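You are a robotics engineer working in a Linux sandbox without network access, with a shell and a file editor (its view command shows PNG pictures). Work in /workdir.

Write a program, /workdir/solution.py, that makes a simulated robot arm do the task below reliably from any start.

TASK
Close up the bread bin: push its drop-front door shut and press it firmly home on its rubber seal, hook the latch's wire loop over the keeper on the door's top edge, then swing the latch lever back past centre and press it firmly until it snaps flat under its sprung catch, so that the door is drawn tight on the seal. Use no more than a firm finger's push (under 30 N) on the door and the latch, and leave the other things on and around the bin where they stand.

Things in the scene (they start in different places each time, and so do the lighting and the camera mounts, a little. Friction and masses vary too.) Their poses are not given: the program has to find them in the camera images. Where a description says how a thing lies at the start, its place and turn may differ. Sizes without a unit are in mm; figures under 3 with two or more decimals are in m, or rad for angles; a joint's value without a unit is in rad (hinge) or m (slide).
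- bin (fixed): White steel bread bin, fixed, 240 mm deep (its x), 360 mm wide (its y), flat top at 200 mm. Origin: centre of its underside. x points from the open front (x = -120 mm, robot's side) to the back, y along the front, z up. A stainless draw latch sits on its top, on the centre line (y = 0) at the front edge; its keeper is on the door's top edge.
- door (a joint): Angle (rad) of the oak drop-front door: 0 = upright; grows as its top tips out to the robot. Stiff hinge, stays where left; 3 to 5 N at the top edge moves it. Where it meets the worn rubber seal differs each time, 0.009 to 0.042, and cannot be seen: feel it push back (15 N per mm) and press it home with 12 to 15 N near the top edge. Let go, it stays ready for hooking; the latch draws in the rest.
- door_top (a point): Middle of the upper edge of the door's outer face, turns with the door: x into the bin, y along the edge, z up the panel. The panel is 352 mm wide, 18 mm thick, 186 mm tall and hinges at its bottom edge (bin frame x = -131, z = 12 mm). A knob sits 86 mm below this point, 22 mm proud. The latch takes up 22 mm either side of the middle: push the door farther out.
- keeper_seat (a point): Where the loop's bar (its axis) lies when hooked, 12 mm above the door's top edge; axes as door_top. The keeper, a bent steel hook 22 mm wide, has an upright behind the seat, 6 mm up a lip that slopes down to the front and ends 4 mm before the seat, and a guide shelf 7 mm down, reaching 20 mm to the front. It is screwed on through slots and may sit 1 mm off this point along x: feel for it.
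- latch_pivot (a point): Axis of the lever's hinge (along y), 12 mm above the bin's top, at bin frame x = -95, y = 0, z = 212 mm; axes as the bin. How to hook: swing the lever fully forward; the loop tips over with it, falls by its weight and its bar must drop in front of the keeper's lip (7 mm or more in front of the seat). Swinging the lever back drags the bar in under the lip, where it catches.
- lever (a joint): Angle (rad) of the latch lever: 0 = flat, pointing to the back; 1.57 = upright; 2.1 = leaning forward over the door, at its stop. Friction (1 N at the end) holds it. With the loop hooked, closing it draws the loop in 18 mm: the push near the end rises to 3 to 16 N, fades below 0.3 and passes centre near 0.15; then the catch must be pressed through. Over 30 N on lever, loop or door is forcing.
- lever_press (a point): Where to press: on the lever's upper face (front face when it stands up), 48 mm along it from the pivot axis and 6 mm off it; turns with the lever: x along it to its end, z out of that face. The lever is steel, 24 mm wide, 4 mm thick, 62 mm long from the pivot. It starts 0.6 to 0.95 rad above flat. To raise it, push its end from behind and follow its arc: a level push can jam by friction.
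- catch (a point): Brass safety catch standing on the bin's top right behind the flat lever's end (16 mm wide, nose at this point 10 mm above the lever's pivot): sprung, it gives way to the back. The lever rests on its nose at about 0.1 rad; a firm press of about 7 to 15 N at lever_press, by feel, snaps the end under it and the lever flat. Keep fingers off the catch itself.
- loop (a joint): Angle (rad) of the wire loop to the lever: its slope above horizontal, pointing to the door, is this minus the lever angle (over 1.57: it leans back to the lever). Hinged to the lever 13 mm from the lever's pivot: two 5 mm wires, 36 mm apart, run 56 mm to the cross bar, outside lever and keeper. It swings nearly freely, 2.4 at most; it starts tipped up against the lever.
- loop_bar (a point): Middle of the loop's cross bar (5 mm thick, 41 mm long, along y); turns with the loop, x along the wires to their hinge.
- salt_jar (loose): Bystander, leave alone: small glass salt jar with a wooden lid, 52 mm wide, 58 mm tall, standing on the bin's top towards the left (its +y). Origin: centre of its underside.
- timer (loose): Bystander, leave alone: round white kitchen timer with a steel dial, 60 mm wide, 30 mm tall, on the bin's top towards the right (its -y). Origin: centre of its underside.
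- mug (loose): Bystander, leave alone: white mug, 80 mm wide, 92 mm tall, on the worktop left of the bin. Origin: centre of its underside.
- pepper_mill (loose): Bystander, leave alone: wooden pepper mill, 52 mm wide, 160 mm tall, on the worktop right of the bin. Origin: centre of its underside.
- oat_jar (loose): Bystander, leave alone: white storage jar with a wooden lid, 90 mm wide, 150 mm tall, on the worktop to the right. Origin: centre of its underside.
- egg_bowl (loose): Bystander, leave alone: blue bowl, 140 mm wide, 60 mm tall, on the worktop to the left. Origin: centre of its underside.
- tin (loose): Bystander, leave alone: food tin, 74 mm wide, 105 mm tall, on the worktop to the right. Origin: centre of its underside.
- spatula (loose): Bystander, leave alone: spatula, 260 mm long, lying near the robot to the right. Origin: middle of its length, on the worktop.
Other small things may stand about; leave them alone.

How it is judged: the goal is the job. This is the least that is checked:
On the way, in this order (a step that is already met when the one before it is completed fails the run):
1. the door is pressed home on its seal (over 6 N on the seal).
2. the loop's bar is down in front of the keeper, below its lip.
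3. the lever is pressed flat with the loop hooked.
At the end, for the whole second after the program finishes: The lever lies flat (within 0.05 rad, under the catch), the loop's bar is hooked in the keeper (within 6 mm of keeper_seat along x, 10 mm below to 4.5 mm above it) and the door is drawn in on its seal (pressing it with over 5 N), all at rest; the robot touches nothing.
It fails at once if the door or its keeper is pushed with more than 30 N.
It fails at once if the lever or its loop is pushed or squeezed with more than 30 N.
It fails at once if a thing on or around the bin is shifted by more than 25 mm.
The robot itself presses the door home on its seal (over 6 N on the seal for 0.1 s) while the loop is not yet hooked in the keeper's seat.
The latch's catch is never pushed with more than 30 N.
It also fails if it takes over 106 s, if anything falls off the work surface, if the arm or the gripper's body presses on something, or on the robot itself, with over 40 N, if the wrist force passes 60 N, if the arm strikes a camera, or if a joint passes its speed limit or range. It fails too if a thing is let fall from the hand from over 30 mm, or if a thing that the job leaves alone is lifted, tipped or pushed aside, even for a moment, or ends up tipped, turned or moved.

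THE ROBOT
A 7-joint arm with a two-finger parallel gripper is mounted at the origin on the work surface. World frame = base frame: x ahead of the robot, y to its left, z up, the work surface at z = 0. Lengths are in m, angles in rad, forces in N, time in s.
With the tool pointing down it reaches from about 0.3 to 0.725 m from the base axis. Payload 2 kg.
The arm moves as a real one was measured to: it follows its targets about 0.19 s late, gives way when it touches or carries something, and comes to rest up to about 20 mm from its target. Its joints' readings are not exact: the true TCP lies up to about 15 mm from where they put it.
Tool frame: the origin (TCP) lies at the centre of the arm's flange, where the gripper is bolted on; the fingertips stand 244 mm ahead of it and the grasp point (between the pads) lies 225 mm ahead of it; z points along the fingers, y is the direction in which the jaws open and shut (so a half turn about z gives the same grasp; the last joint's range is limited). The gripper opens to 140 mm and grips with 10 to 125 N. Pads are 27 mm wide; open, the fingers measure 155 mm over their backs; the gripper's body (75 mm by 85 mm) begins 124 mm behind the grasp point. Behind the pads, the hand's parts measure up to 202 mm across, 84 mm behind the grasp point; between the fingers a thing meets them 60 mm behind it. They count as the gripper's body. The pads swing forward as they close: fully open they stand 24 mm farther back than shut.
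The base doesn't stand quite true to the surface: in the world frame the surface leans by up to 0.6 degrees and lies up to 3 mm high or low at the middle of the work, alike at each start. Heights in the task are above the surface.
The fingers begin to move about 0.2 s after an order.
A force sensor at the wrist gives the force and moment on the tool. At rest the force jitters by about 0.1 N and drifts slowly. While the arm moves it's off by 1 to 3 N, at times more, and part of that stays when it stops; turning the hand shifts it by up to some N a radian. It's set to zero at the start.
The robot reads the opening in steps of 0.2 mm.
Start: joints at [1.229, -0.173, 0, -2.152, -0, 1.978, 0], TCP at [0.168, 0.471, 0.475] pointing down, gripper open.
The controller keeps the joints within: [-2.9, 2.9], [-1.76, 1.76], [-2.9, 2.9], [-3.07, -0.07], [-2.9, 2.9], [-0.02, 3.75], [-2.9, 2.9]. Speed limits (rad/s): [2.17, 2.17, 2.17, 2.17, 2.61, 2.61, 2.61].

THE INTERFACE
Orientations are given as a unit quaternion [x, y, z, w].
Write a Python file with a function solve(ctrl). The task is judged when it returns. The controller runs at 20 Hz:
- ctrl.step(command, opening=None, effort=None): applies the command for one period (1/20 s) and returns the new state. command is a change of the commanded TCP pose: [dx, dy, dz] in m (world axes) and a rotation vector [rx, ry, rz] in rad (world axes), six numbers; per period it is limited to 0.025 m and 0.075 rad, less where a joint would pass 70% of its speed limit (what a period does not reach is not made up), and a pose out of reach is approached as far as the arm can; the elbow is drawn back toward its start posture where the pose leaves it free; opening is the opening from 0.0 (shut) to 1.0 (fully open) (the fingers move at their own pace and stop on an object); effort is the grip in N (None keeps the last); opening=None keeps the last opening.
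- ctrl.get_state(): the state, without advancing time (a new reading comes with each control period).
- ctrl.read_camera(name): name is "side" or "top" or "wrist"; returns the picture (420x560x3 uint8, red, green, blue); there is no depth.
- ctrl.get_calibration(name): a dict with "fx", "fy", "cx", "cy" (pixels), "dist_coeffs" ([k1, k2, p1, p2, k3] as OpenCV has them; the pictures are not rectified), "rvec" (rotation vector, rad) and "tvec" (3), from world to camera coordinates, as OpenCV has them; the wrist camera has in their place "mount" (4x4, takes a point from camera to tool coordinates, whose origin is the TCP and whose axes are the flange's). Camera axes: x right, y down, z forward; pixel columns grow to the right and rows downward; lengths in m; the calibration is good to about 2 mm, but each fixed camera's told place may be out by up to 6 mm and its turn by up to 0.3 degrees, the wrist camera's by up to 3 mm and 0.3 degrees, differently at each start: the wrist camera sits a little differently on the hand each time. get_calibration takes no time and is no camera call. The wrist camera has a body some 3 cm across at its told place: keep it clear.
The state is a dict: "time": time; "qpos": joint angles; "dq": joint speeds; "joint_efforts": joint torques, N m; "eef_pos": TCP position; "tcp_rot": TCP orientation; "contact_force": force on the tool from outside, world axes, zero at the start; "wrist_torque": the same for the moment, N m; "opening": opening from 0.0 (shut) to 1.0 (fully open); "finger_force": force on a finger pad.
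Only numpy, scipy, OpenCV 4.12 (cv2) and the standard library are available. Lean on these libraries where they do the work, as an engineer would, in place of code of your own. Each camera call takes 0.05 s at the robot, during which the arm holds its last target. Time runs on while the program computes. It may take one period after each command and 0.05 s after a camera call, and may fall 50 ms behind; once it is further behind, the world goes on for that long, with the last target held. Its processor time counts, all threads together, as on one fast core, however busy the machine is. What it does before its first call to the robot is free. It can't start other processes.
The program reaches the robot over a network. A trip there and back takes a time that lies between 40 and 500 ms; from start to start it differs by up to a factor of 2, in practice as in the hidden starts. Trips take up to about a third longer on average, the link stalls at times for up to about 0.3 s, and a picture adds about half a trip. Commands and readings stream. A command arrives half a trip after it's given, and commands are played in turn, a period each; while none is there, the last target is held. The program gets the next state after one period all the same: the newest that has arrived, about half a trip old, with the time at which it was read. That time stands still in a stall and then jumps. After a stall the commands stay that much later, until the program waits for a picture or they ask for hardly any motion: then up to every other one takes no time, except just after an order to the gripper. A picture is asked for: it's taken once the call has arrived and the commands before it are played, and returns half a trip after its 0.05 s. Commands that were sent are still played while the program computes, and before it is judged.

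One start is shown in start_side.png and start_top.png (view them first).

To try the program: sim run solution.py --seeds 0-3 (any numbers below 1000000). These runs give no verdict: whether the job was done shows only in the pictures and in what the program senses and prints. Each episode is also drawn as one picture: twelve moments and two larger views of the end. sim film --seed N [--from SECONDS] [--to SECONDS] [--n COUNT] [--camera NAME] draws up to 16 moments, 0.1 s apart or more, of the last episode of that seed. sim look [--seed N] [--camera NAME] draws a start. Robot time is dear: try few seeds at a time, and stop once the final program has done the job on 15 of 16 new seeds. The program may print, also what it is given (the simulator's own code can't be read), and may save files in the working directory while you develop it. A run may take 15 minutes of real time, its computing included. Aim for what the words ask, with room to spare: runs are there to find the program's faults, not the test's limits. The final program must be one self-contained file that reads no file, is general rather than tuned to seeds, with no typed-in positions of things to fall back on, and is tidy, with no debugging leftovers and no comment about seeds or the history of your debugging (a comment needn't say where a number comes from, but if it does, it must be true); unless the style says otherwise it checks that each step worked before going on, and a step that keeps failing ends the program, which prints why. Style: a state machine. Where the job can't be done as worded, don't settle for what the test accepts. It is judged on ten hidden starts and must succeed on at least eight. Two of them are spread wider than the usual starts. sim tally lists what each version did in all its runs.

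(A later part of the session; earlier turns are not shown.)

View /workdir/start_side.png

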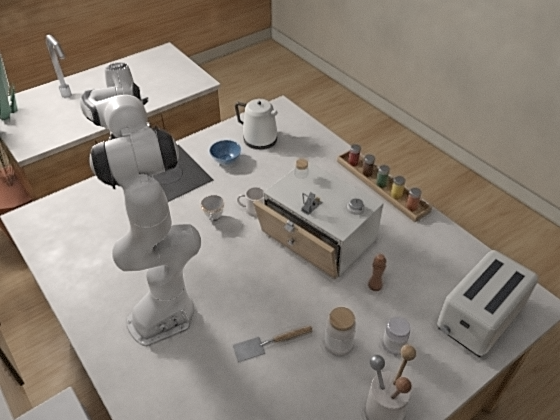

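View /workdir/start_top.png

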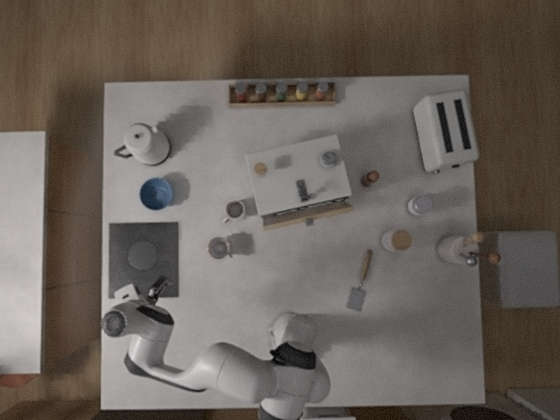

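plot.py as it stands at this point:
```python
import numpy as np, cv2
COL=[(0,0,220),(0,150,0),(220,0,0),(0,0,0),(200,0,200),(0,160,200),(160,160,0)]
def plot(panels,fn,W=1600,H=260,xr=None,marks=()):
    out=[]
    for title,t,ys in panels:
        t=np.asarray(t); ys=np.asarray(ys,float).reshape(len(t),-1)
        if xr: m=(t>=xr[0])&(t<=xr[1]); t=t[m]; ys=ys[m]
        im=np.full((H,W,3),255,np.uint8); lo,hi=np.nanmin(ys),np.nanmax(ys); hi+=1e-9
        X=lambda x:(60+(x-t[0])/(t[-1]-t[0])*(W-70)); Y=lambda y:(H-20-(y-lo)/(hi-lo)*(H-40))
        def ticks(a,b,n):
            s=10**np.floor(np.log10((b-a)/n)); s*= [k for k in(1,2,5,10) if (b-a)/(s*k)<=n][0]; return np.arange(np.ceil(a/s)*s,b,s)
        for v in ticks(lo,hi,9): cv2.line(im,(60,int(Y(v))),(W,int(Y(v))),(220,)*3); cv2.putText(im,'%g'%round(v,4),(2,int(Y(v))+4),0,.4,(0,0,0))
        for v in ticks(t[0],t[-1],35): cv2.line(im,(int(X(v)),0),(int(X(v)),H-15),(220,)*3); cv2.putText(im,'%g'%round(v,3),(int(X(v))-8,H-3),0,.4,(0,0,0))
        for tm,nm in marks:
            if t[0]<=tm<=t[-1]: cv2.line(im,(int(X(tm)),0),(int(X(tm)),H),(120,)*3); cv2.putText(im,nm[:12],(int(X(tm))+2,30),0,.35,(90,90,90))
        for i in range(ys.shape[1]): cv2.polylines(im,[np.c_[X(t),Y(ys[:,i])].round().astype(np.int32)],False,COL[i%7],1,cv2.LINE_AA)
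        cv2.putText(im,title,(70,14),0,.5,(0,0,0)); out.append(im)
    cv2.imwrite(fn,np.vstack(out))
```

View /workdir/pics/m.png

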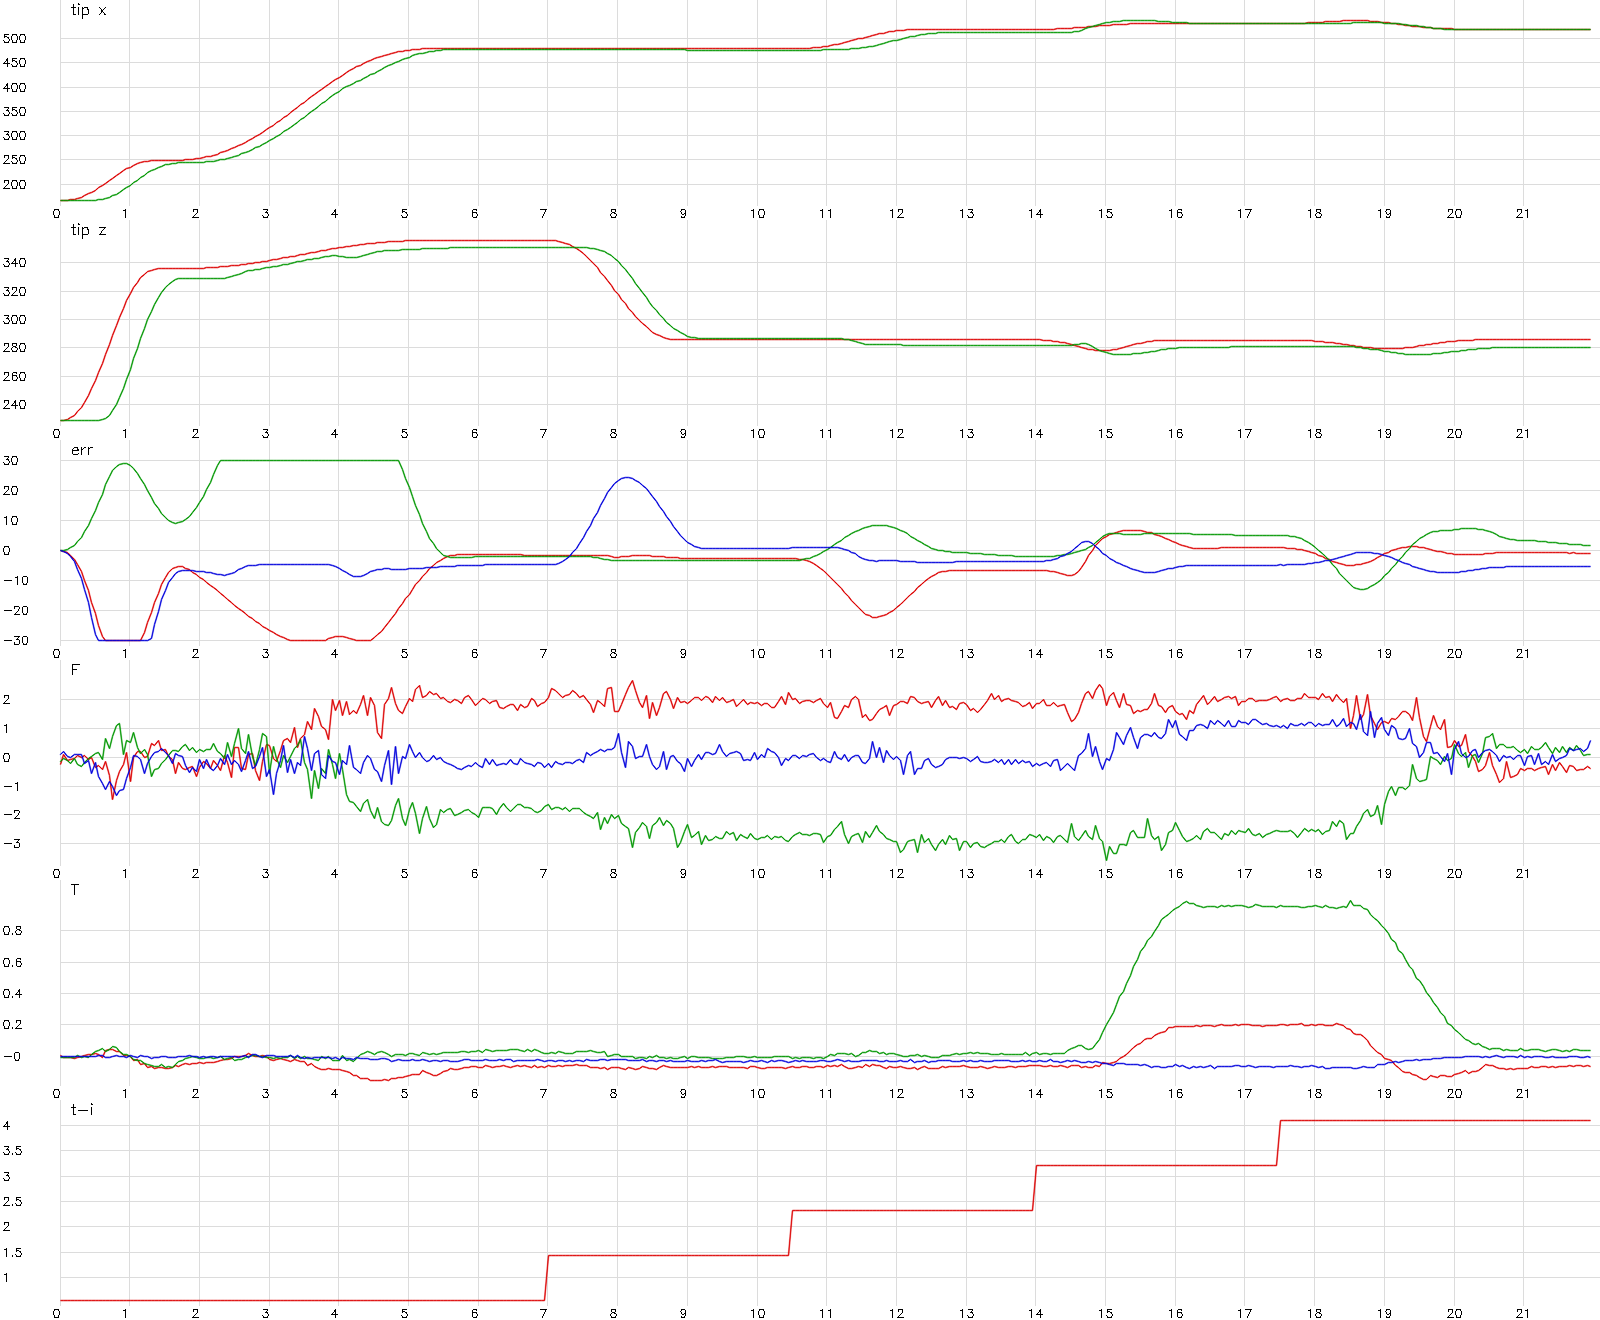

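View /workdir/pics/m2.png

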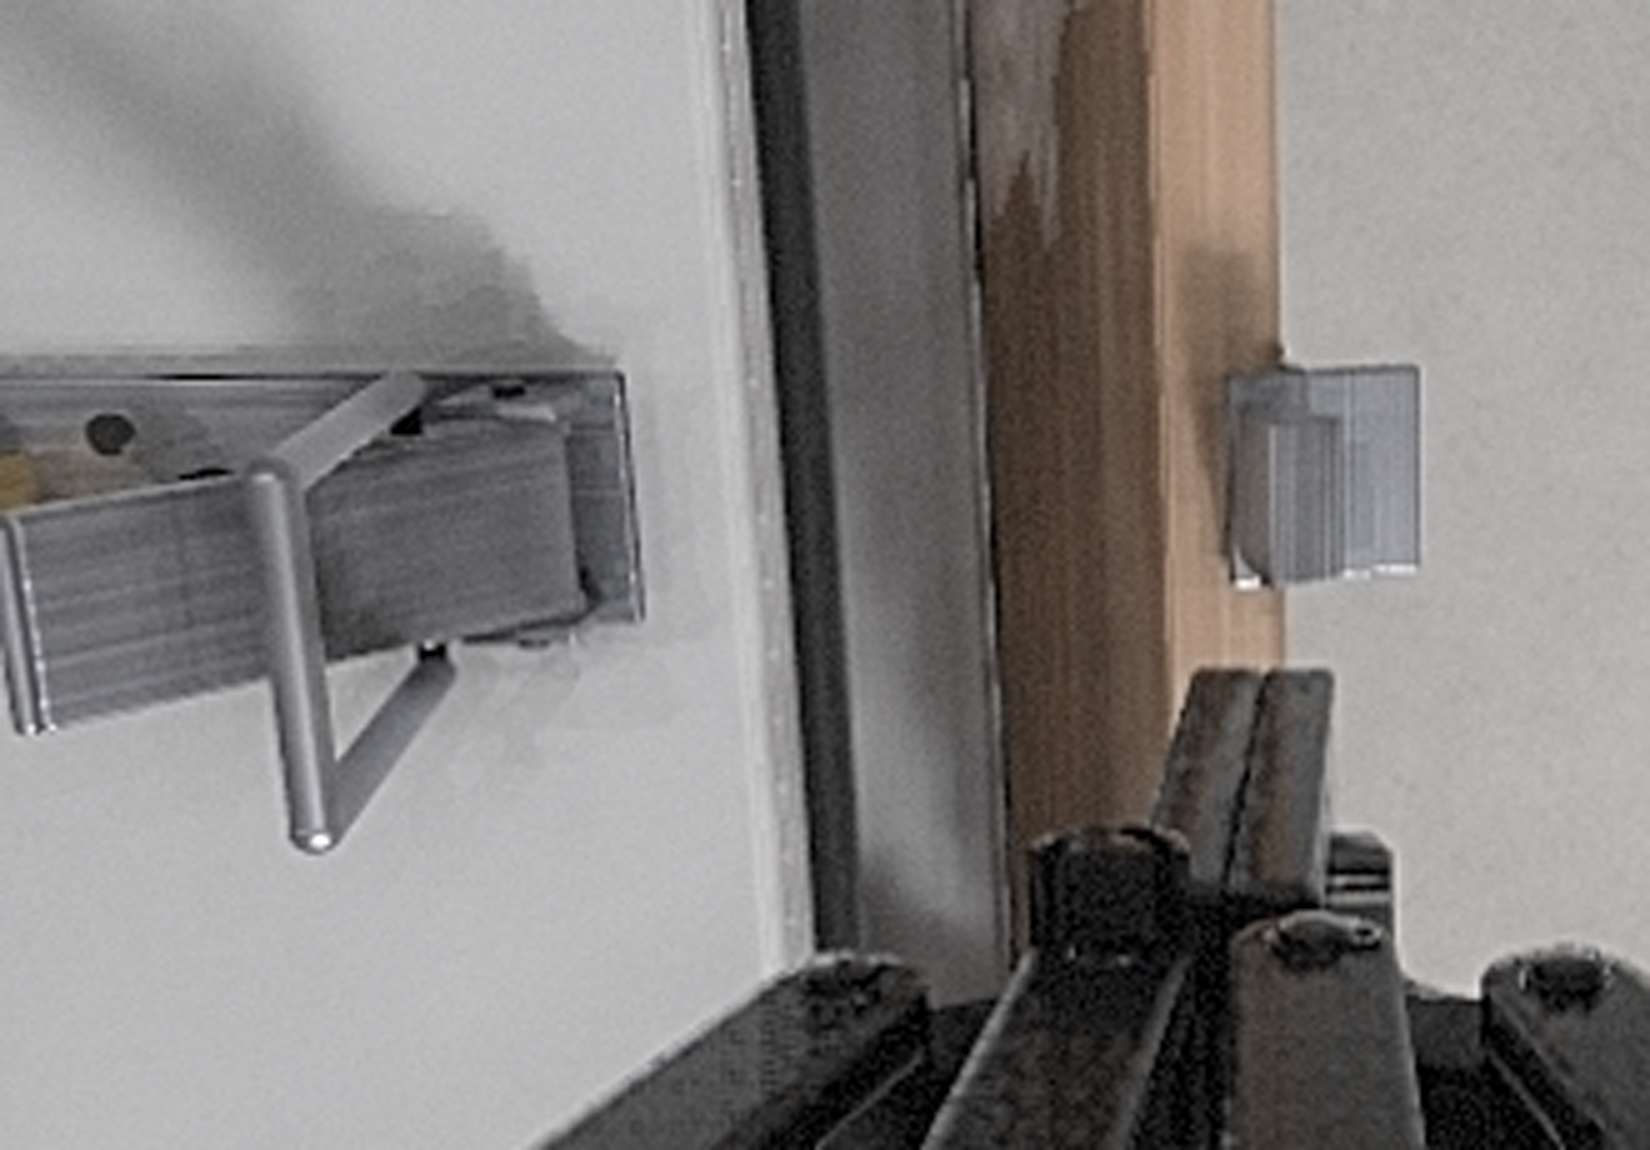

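```bash
cd /workdir; cat > geo.py <<'E'
import numpy as np, cv2, pickle
from scipy.spatial.transform import Rotation as R
from scipy.optimize import least_squares
def camT(cal,s=None):
    T=np.eye(4)
    if 'mount' in cal:
        T[:3,:3]=R.from_quat(s['tcp_rot']).as_matrix(); T[:3,3]=s['eef_pos']; return np.linalg.inv(T@cal['mount'])
    T[:3,:3]=R.from_rotvec(cal['rvec']).as_matrix(); T[:3,3]=cal['tvec']; return T
def proj(cal,T,P):
    P=np.asarray(P)@T[:3,:3].T+T[:3,3]; u=P[...,:2]/P[...,2:]; u=u*(1+cal['dist_coeffs'][0]*(u**2).sum(-1,keepdims=True))
    return u*cal['fx']+[cal['cx'],cal['cy']]
def ray(cal,T,uv):
    u=(np.array(uv,float)-[cal['cx'],cal['cy']])/cal['fx']; v=u.copy()
    for _ in range(5): v=u/(1+cal['dist_coeffs'][0]*(v@v))
    Ti=np.linalg.inv(T); return Ti[:3,3],Ti[:3,:3]@np.r_[v,1]
def binT(p):
    T=np.eye(4); T[:3,:3]=R.from_euler('z',p[3]).as_matrix(); T[:3,3]=p[:3]; return T
def door(P,a):
    P=np.array(P,float); x=P[...,0]-9; z=P[...,2]+186
    return np.stack([-131+x*np.cos(a)-z*np.sin(a),P[...,1],12+x*np.sin(a)+z*np.cos(a)],-1)
def lever(P,a):
    P=np.array(P,float); x=P[...,0]; z=P[...,2]
    return np.stack([-95+x*np.cos(a)-z*np.sin(a),P[...,1],212+x*np.sin(a)+z*np.cos(a)],-1)
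def box(x,y,z):
    E=[]
    for a in x:
        for b in y: E.append([[a,b,z[0]],[a,b,z[1]]])
        for c in z: E.append([[a,y[0],c],[a,y[1],c]])
    for b in y:
        for c in z: E.append([[x[0],b,c],[x[1],b,c]])
    return np.array(E,float)
def draw(im,cal,T,E,k=3,col=(0,255,0)):
    for e in E:
        u=proj(cal,T,np.linspace(e[0],e[1],12)/1e3); cv2.polylines(im,[(((u+.5)*k-.5)*16).astype(np.int32)],False,col,1,cv2.LINE_AA,4)
def big(im,k=3): return cv2.resize(np.ascontiguousarray(im[...,::-1]),None,fx=k,fy=k,interpolation=cv2.INTER_CUBIC)
E
cat > t1.py <<'E'
from geo import *
o=pickle.load(open('d/ex1.pkl','rb')); c=o['cal']['wrist']
obs=[(0,[0,-176,0],(9,180)),(0,[18,-176,0],(4,198)),(0,[0,176,0],(395,298)),(0,[18,176,0],(390,316)),(2,[0,176,0],(488,228)),(2,[18,176,0],(488,252)),(3,[0,176,0],(496,158)),(3,[18,176,0],(493,182)),(3,[0,176,-186],(413,113)),(3,[0,-176,-186],(72,106))]
def f(p):
    r=[proj(c,camT(c,o['shots'][i][1])@binT(p),door(P,p[4])/1e3)-uv for i,P,uv in obs]
    r.append(proj(c,camT(c,o['shots'][2][1])@binT(p),np.array([-120,180,200])/1e3)-(490,325))
    return np.ravel(r)
r=least_squares(f,[.65,-.05,0,-.3,.25]); print(r.x,r.fun.round(1)); p=r.x
E=np.vstack([box([-120,120],[-180,180],[0,200]),door(box([0,18],[-176,176],[-186,0]),p[4]),lever(box([0,62],[-12,12],[2,6]),.7)])
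ims=[]
for i in (0,2,3,4):
    im=big(o['shots'][i][0],2); draw(im,c,camT(c,o['shots'][i][1])@binT(p),E,2); ims.append(im)
for n in('top','side'):
    im=big(o[n],4); draw(im,o['cal'][n],camT(o['cal'][n])@binT(p),E,4); ims.append(im[300:1140,700:1820])
cv2.imwrite('pics/m.png',np.vstack([np.hstack(ims[:2]),np.hstack(ims[2:4]),np.hstack(ims[4:])]))
print(proj(c,np.linalg.inv(c['mount']),[[-.0135,-.007,.244],[-.0135,.007,.244]]))
E
python3 t1.py
```

View /workdir/pics/m.png

```text
[ 0.70285674 -0.1036435   0.01179209 -0.29944017  0.29473696] [ 2.2  0.6  0.   2.9  3.6 -1.9  3.3 -0.5  2.7 -2.2  3.9 -0.6 -5.9 -0.6
 -8.4  1.2 -3.9 -5.1 -3.2 -3.3  5.8  5.3]
[[263.43257974 229.25826626]
 [236.69979569 229.2900782 ]]
```

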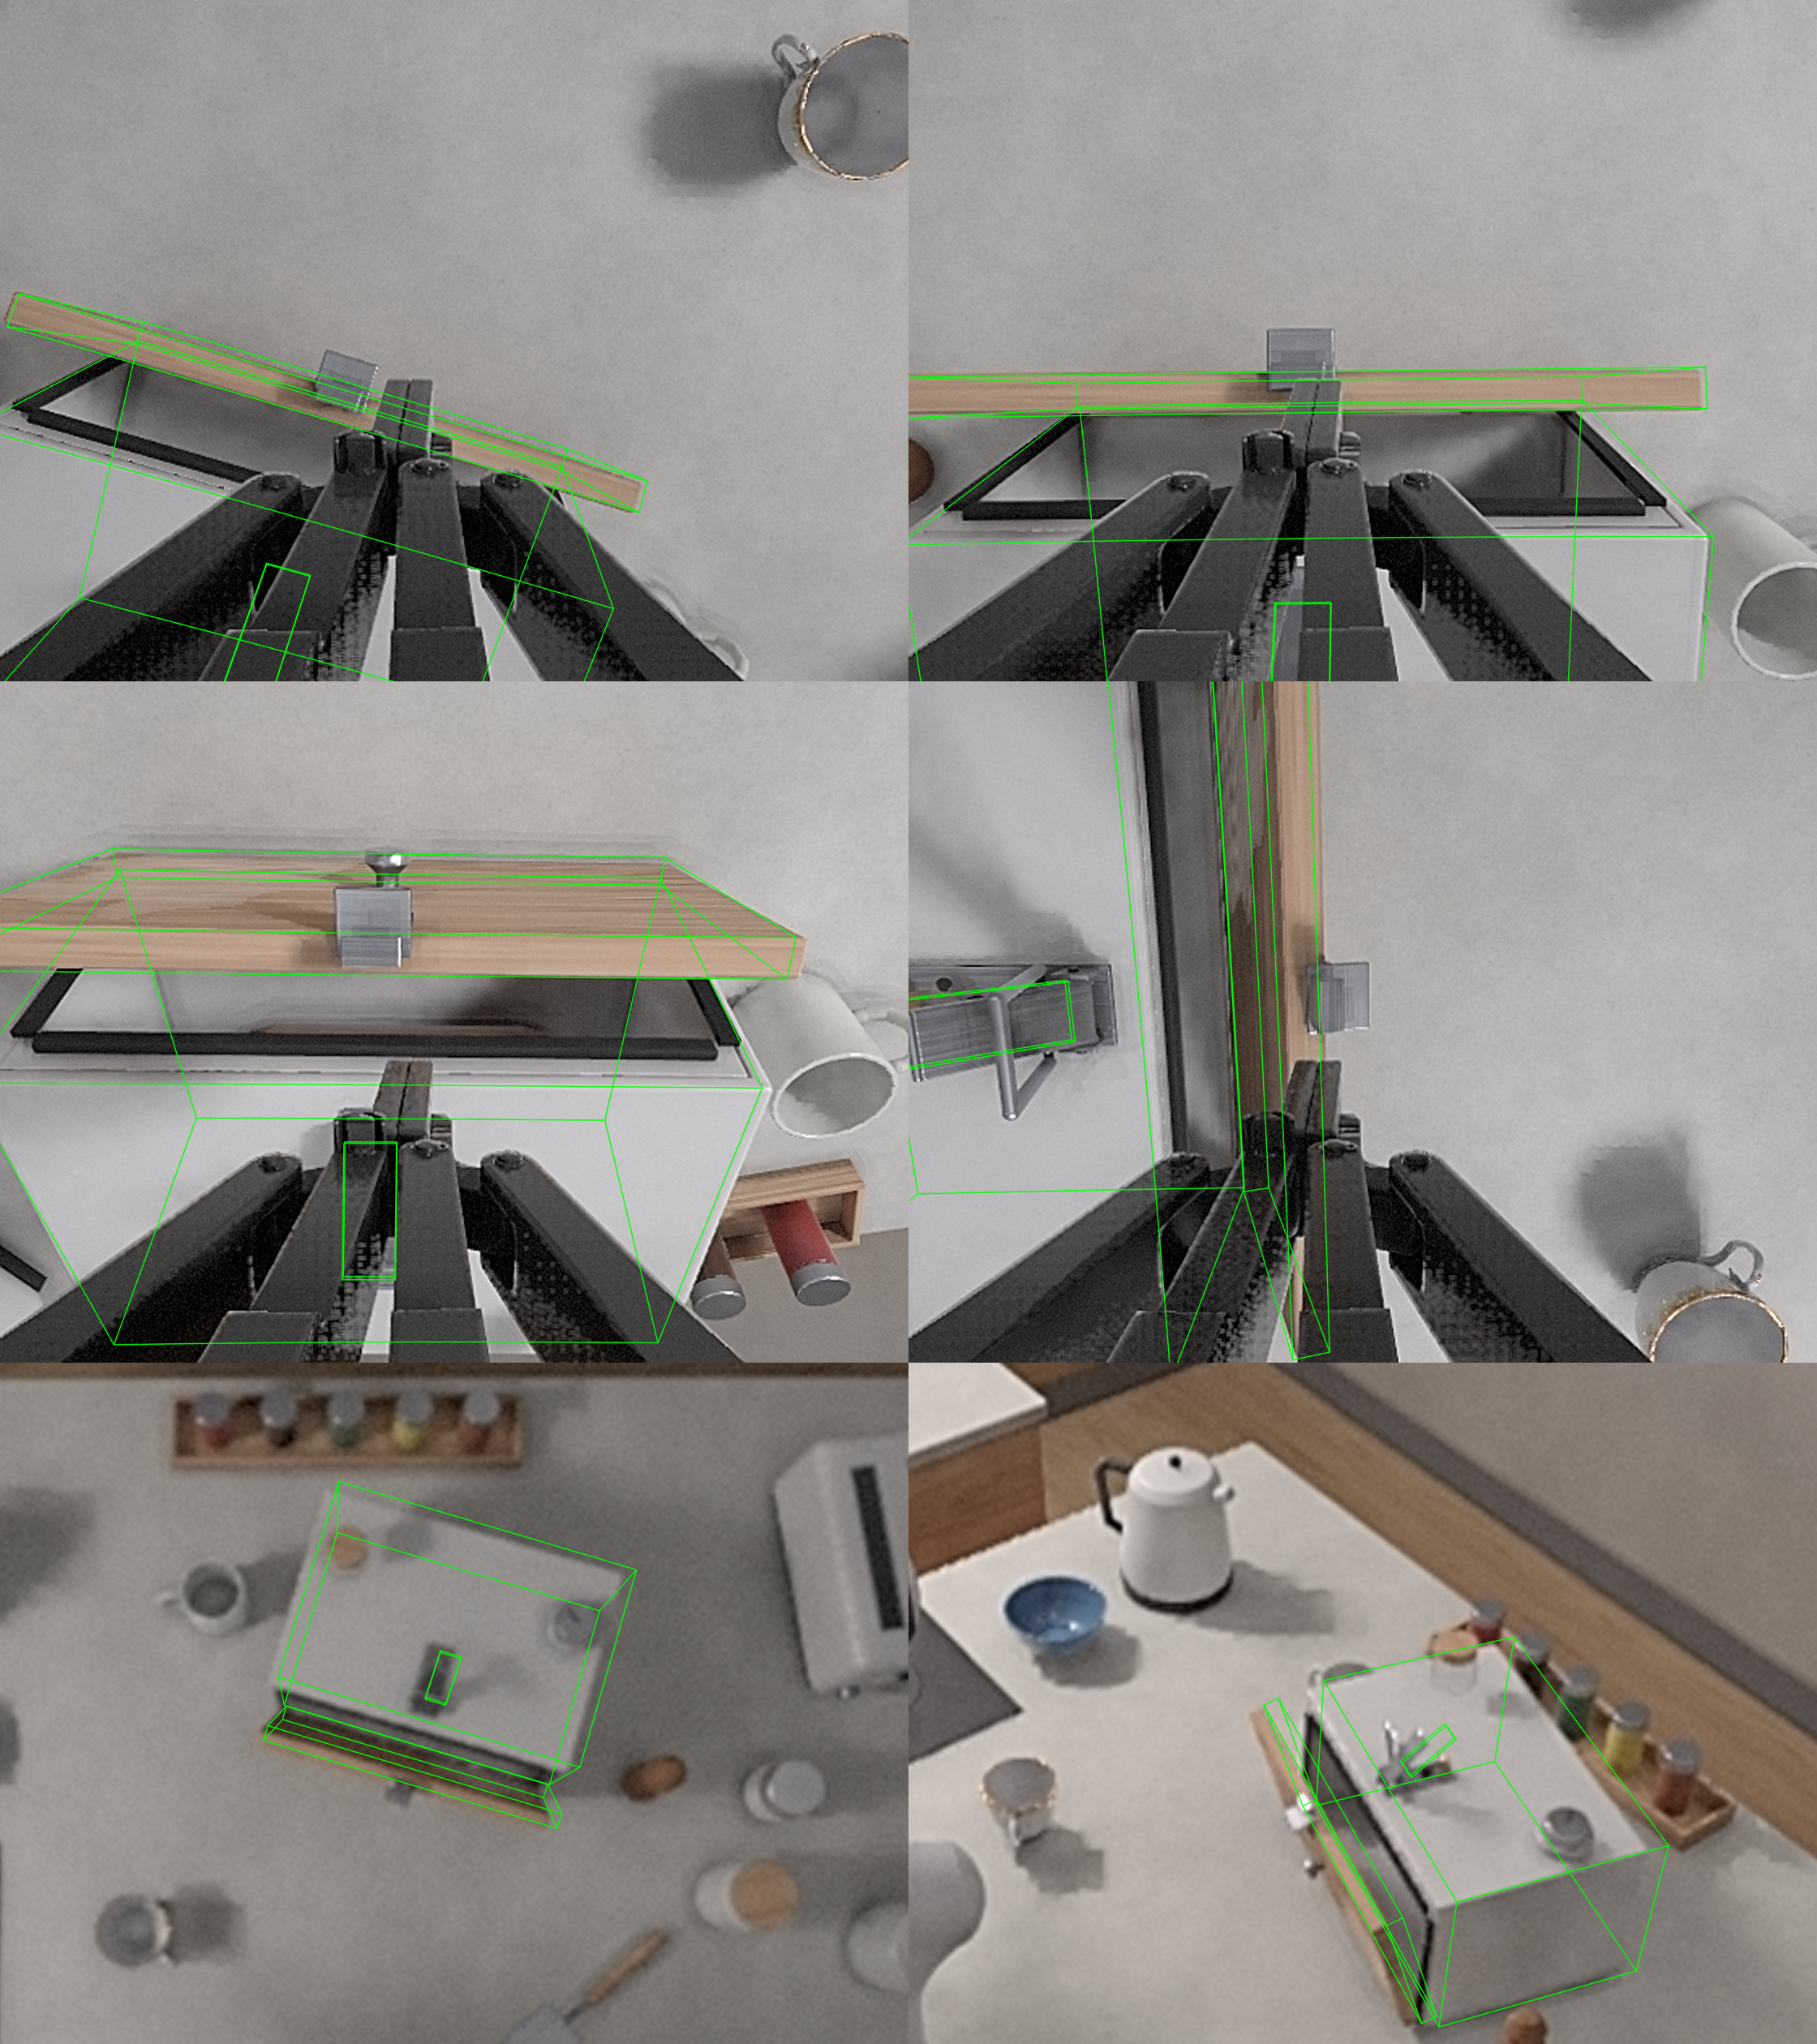

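```bash
cd /workdir; cat > exlib.py <<'E'
import numpy as np, cv2, pickle, time
from scipy.spatial.transform import Rotation as R
TIP=np.array([0,0,.244])
class Arm:
    def __init__(s,ctrl):
        s.c=ctrl; s.out={'cal':{n:ctrl.get_calibration(n) for n in('side','top','wrist')},'log':[],'shots':[]}
        s.read(ctrl.get_state()); s.rot=R.from_quat(s.s['tcp_rot']); s.cmd=s.tip.copy(); s.ref=s.tip.copy(); s.off=np.zeros(3); s.h=[s.ref]*30; s.lag=7; s.op=None; s.f0=np.zeros(3); s.F=[]
    def read(s,st):
        s.s=st; s.tip=st['eef_pos']+R.from_quat(st['tcp_rot']).apply(TIP)
    def step(s,ref,rot=None,g=0):
        rot=s.rot if rot is None else rot
        s.ref=np.array(ref); s.h.append(s.ref); s.off=s.off+g*.05*(s.h[-1-s.lag]-s.tip)
        cmd=s.ref+s.off
        s.read(s.c.step(np.r_[cmd-rot.apply(TIP)-s.cmd+s.rot.apply(TIP),(rot*s.rot.inv()).as_rotvec()],s.op)); s.cmd=cmd; s.rot=rot
        s.F.append(s.s['contact_force']); s.f=np.mean(s.F[-2:],0)-s.f0
        s.out['log'].append((s.ref,cmd,s.tip,s.s))
    def move(s,p,T,rot=None,g=0):
        a=s.ref.copy(); r0=s.rot; dr=((rot if rot is not None else r0)*r0.inv()).as_rotvec()
        for u in np.linspace(0,1,int(T*20)+1)[1:]:
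            u=u*u*(3-2*u); s.step(a+(p-a)*u,R.from_rotvec(dr*u)*r0,g)
    def wait(s,T,g=0):
        for _ in range(int(T*20)): s.step(s.ref,g=g)
    def tare(s): s.f0=np.mean(s.F[-6:],0)
    def shot(s):
        im=s.c.read_camera('wrist'); s.step(s.ref); s.out['shots'].append((im,s.s))
D=lambda yaw,t=0: R.from_euler('z',yaw)*R.from_euler('y',t)*R.from_euler('x',np.pi)
E
cp exlib.py ex2.py; cat >> ex2.py <<'E'
def solve(ctrl):
    a=Arm(ctrl); p=np.array([0.700,-0.1025,0.008,-0.305]); Rb=R.from_euler('z',p[3])
    W=lambda x,y,z: p[:3]+Rb.apply([x,y,z])/1e3
    Y=p[3]+np.pi/2
    a.move(np.array([.25,.42,.34]),1.5)
    a.move(W(-100,30,380),3.5,D(Y)); a.wait(1); a.shot()
    a.move(W(-100,30,310),1.5); a.wait(1); a.shot()
    a.move(W(-100,20,300),2,D(Y,-.7)); a.wait(1); a.shot()
    a.op=0.
    a.move(W(-90,50,300),2,D(Y)); a.wait(1.5,1); a.shot()
    a.move(W(-80,55,225),2,g=1); a.wait(1.5,1); a.shot(); a.tare()
    for i in range(200):
        a.step(a.ref-[0,0,.0005])
        if a.f[2]>10: break
    a.wait(1); a.shot()
    a.move(W(-90,55,250),1.5); a.move(W(-225,50,250),2,g=1); a.move(W(-225,50,170),2,g=1); a.wait(1,1); a.shot(); a.tare()
    ex=Rb.apply([1,0,0])
    for i in range(400):
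        f=-a.f@ex
        a.step(a.ref+ex*(.001 if f<7 else .0004))
        if f>13: break
    a.wait(1); a.shot()
    a.move(W(-180,50,172),2); a.move(W(-180,50,250),1.5,g=1); a.move(W(-100,50,250),1.5,g=1); a.wait(1,1); a.shot()
    a.op=1.
    a.move(W(-100,20,300),2,D(Y,-.7)); a.wait(1); a.shot()
    pickle.dump(a.out,open('d/ex2.pkl','wb'))
E
sim run ex2.py --seeds 0
cat > pl.py <<'E'
import sys,pickle,numpy as np,cv2
from plot import plot
from scipy.spatial.transform import Rotation as R
o=pickle.load(open(sys.argv[1],'rb')); L=o['log']; p=np.array(o.get('pose',[0.700,-0.1025,0.008,-0.305])); Rb=R.from_euler('z',-p[3])
t=np.array([l[3]['time'] for l in L]); B=lambda k:Rb.apply(np.array([l[k] for l in L])-p[:3])*1e3
ref,cmd,tip=B(0),B(1),B(2); F=Rb.apply([l[3]['contact_force'] for l in L]); ax=Rb.apply(R.from_quat([l[3]['tcp_rot'] for l in L]).apply([0,0,1]))
xr=tuple(map(float,sys.argv[2:4])) or None
plot([('xyz'[k]+' ref cmd tip',t,np.c_[ref[:,k],cmd[:,k],tip[:,k]]) for k in range(3)]+[('F',t,F),('tilt',t,np.clip(ax[:,:2],-.1,.1))],'pics/m.png',H=290,xr=xr,marks=o.get('marks',()))
ims=[s[0][...,::-1] for s in o['shots']]
while len(ims)%3: ims.append(ims[0]*0)
cv2.imwrite('pics/m2.png',np.vstack([np.hstack(ims[i:i+3]) for i in range(0,len(ims),3)]))
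E
python3 pl.py d/ex2.pkl 12 45
```

View /workdir/pics/m.png

View /workdir/pics/m2.png

```text
seed 0: ran (51.3 s)
  peaks (forces smoothed over 0.04 s; joint_speed as a share of its limit): {'wrist_N': 17.16, 'joint_speed': 0.22}
seed 0 drawn, picture: /workdir/pics/film_2_0.png
1 run
```

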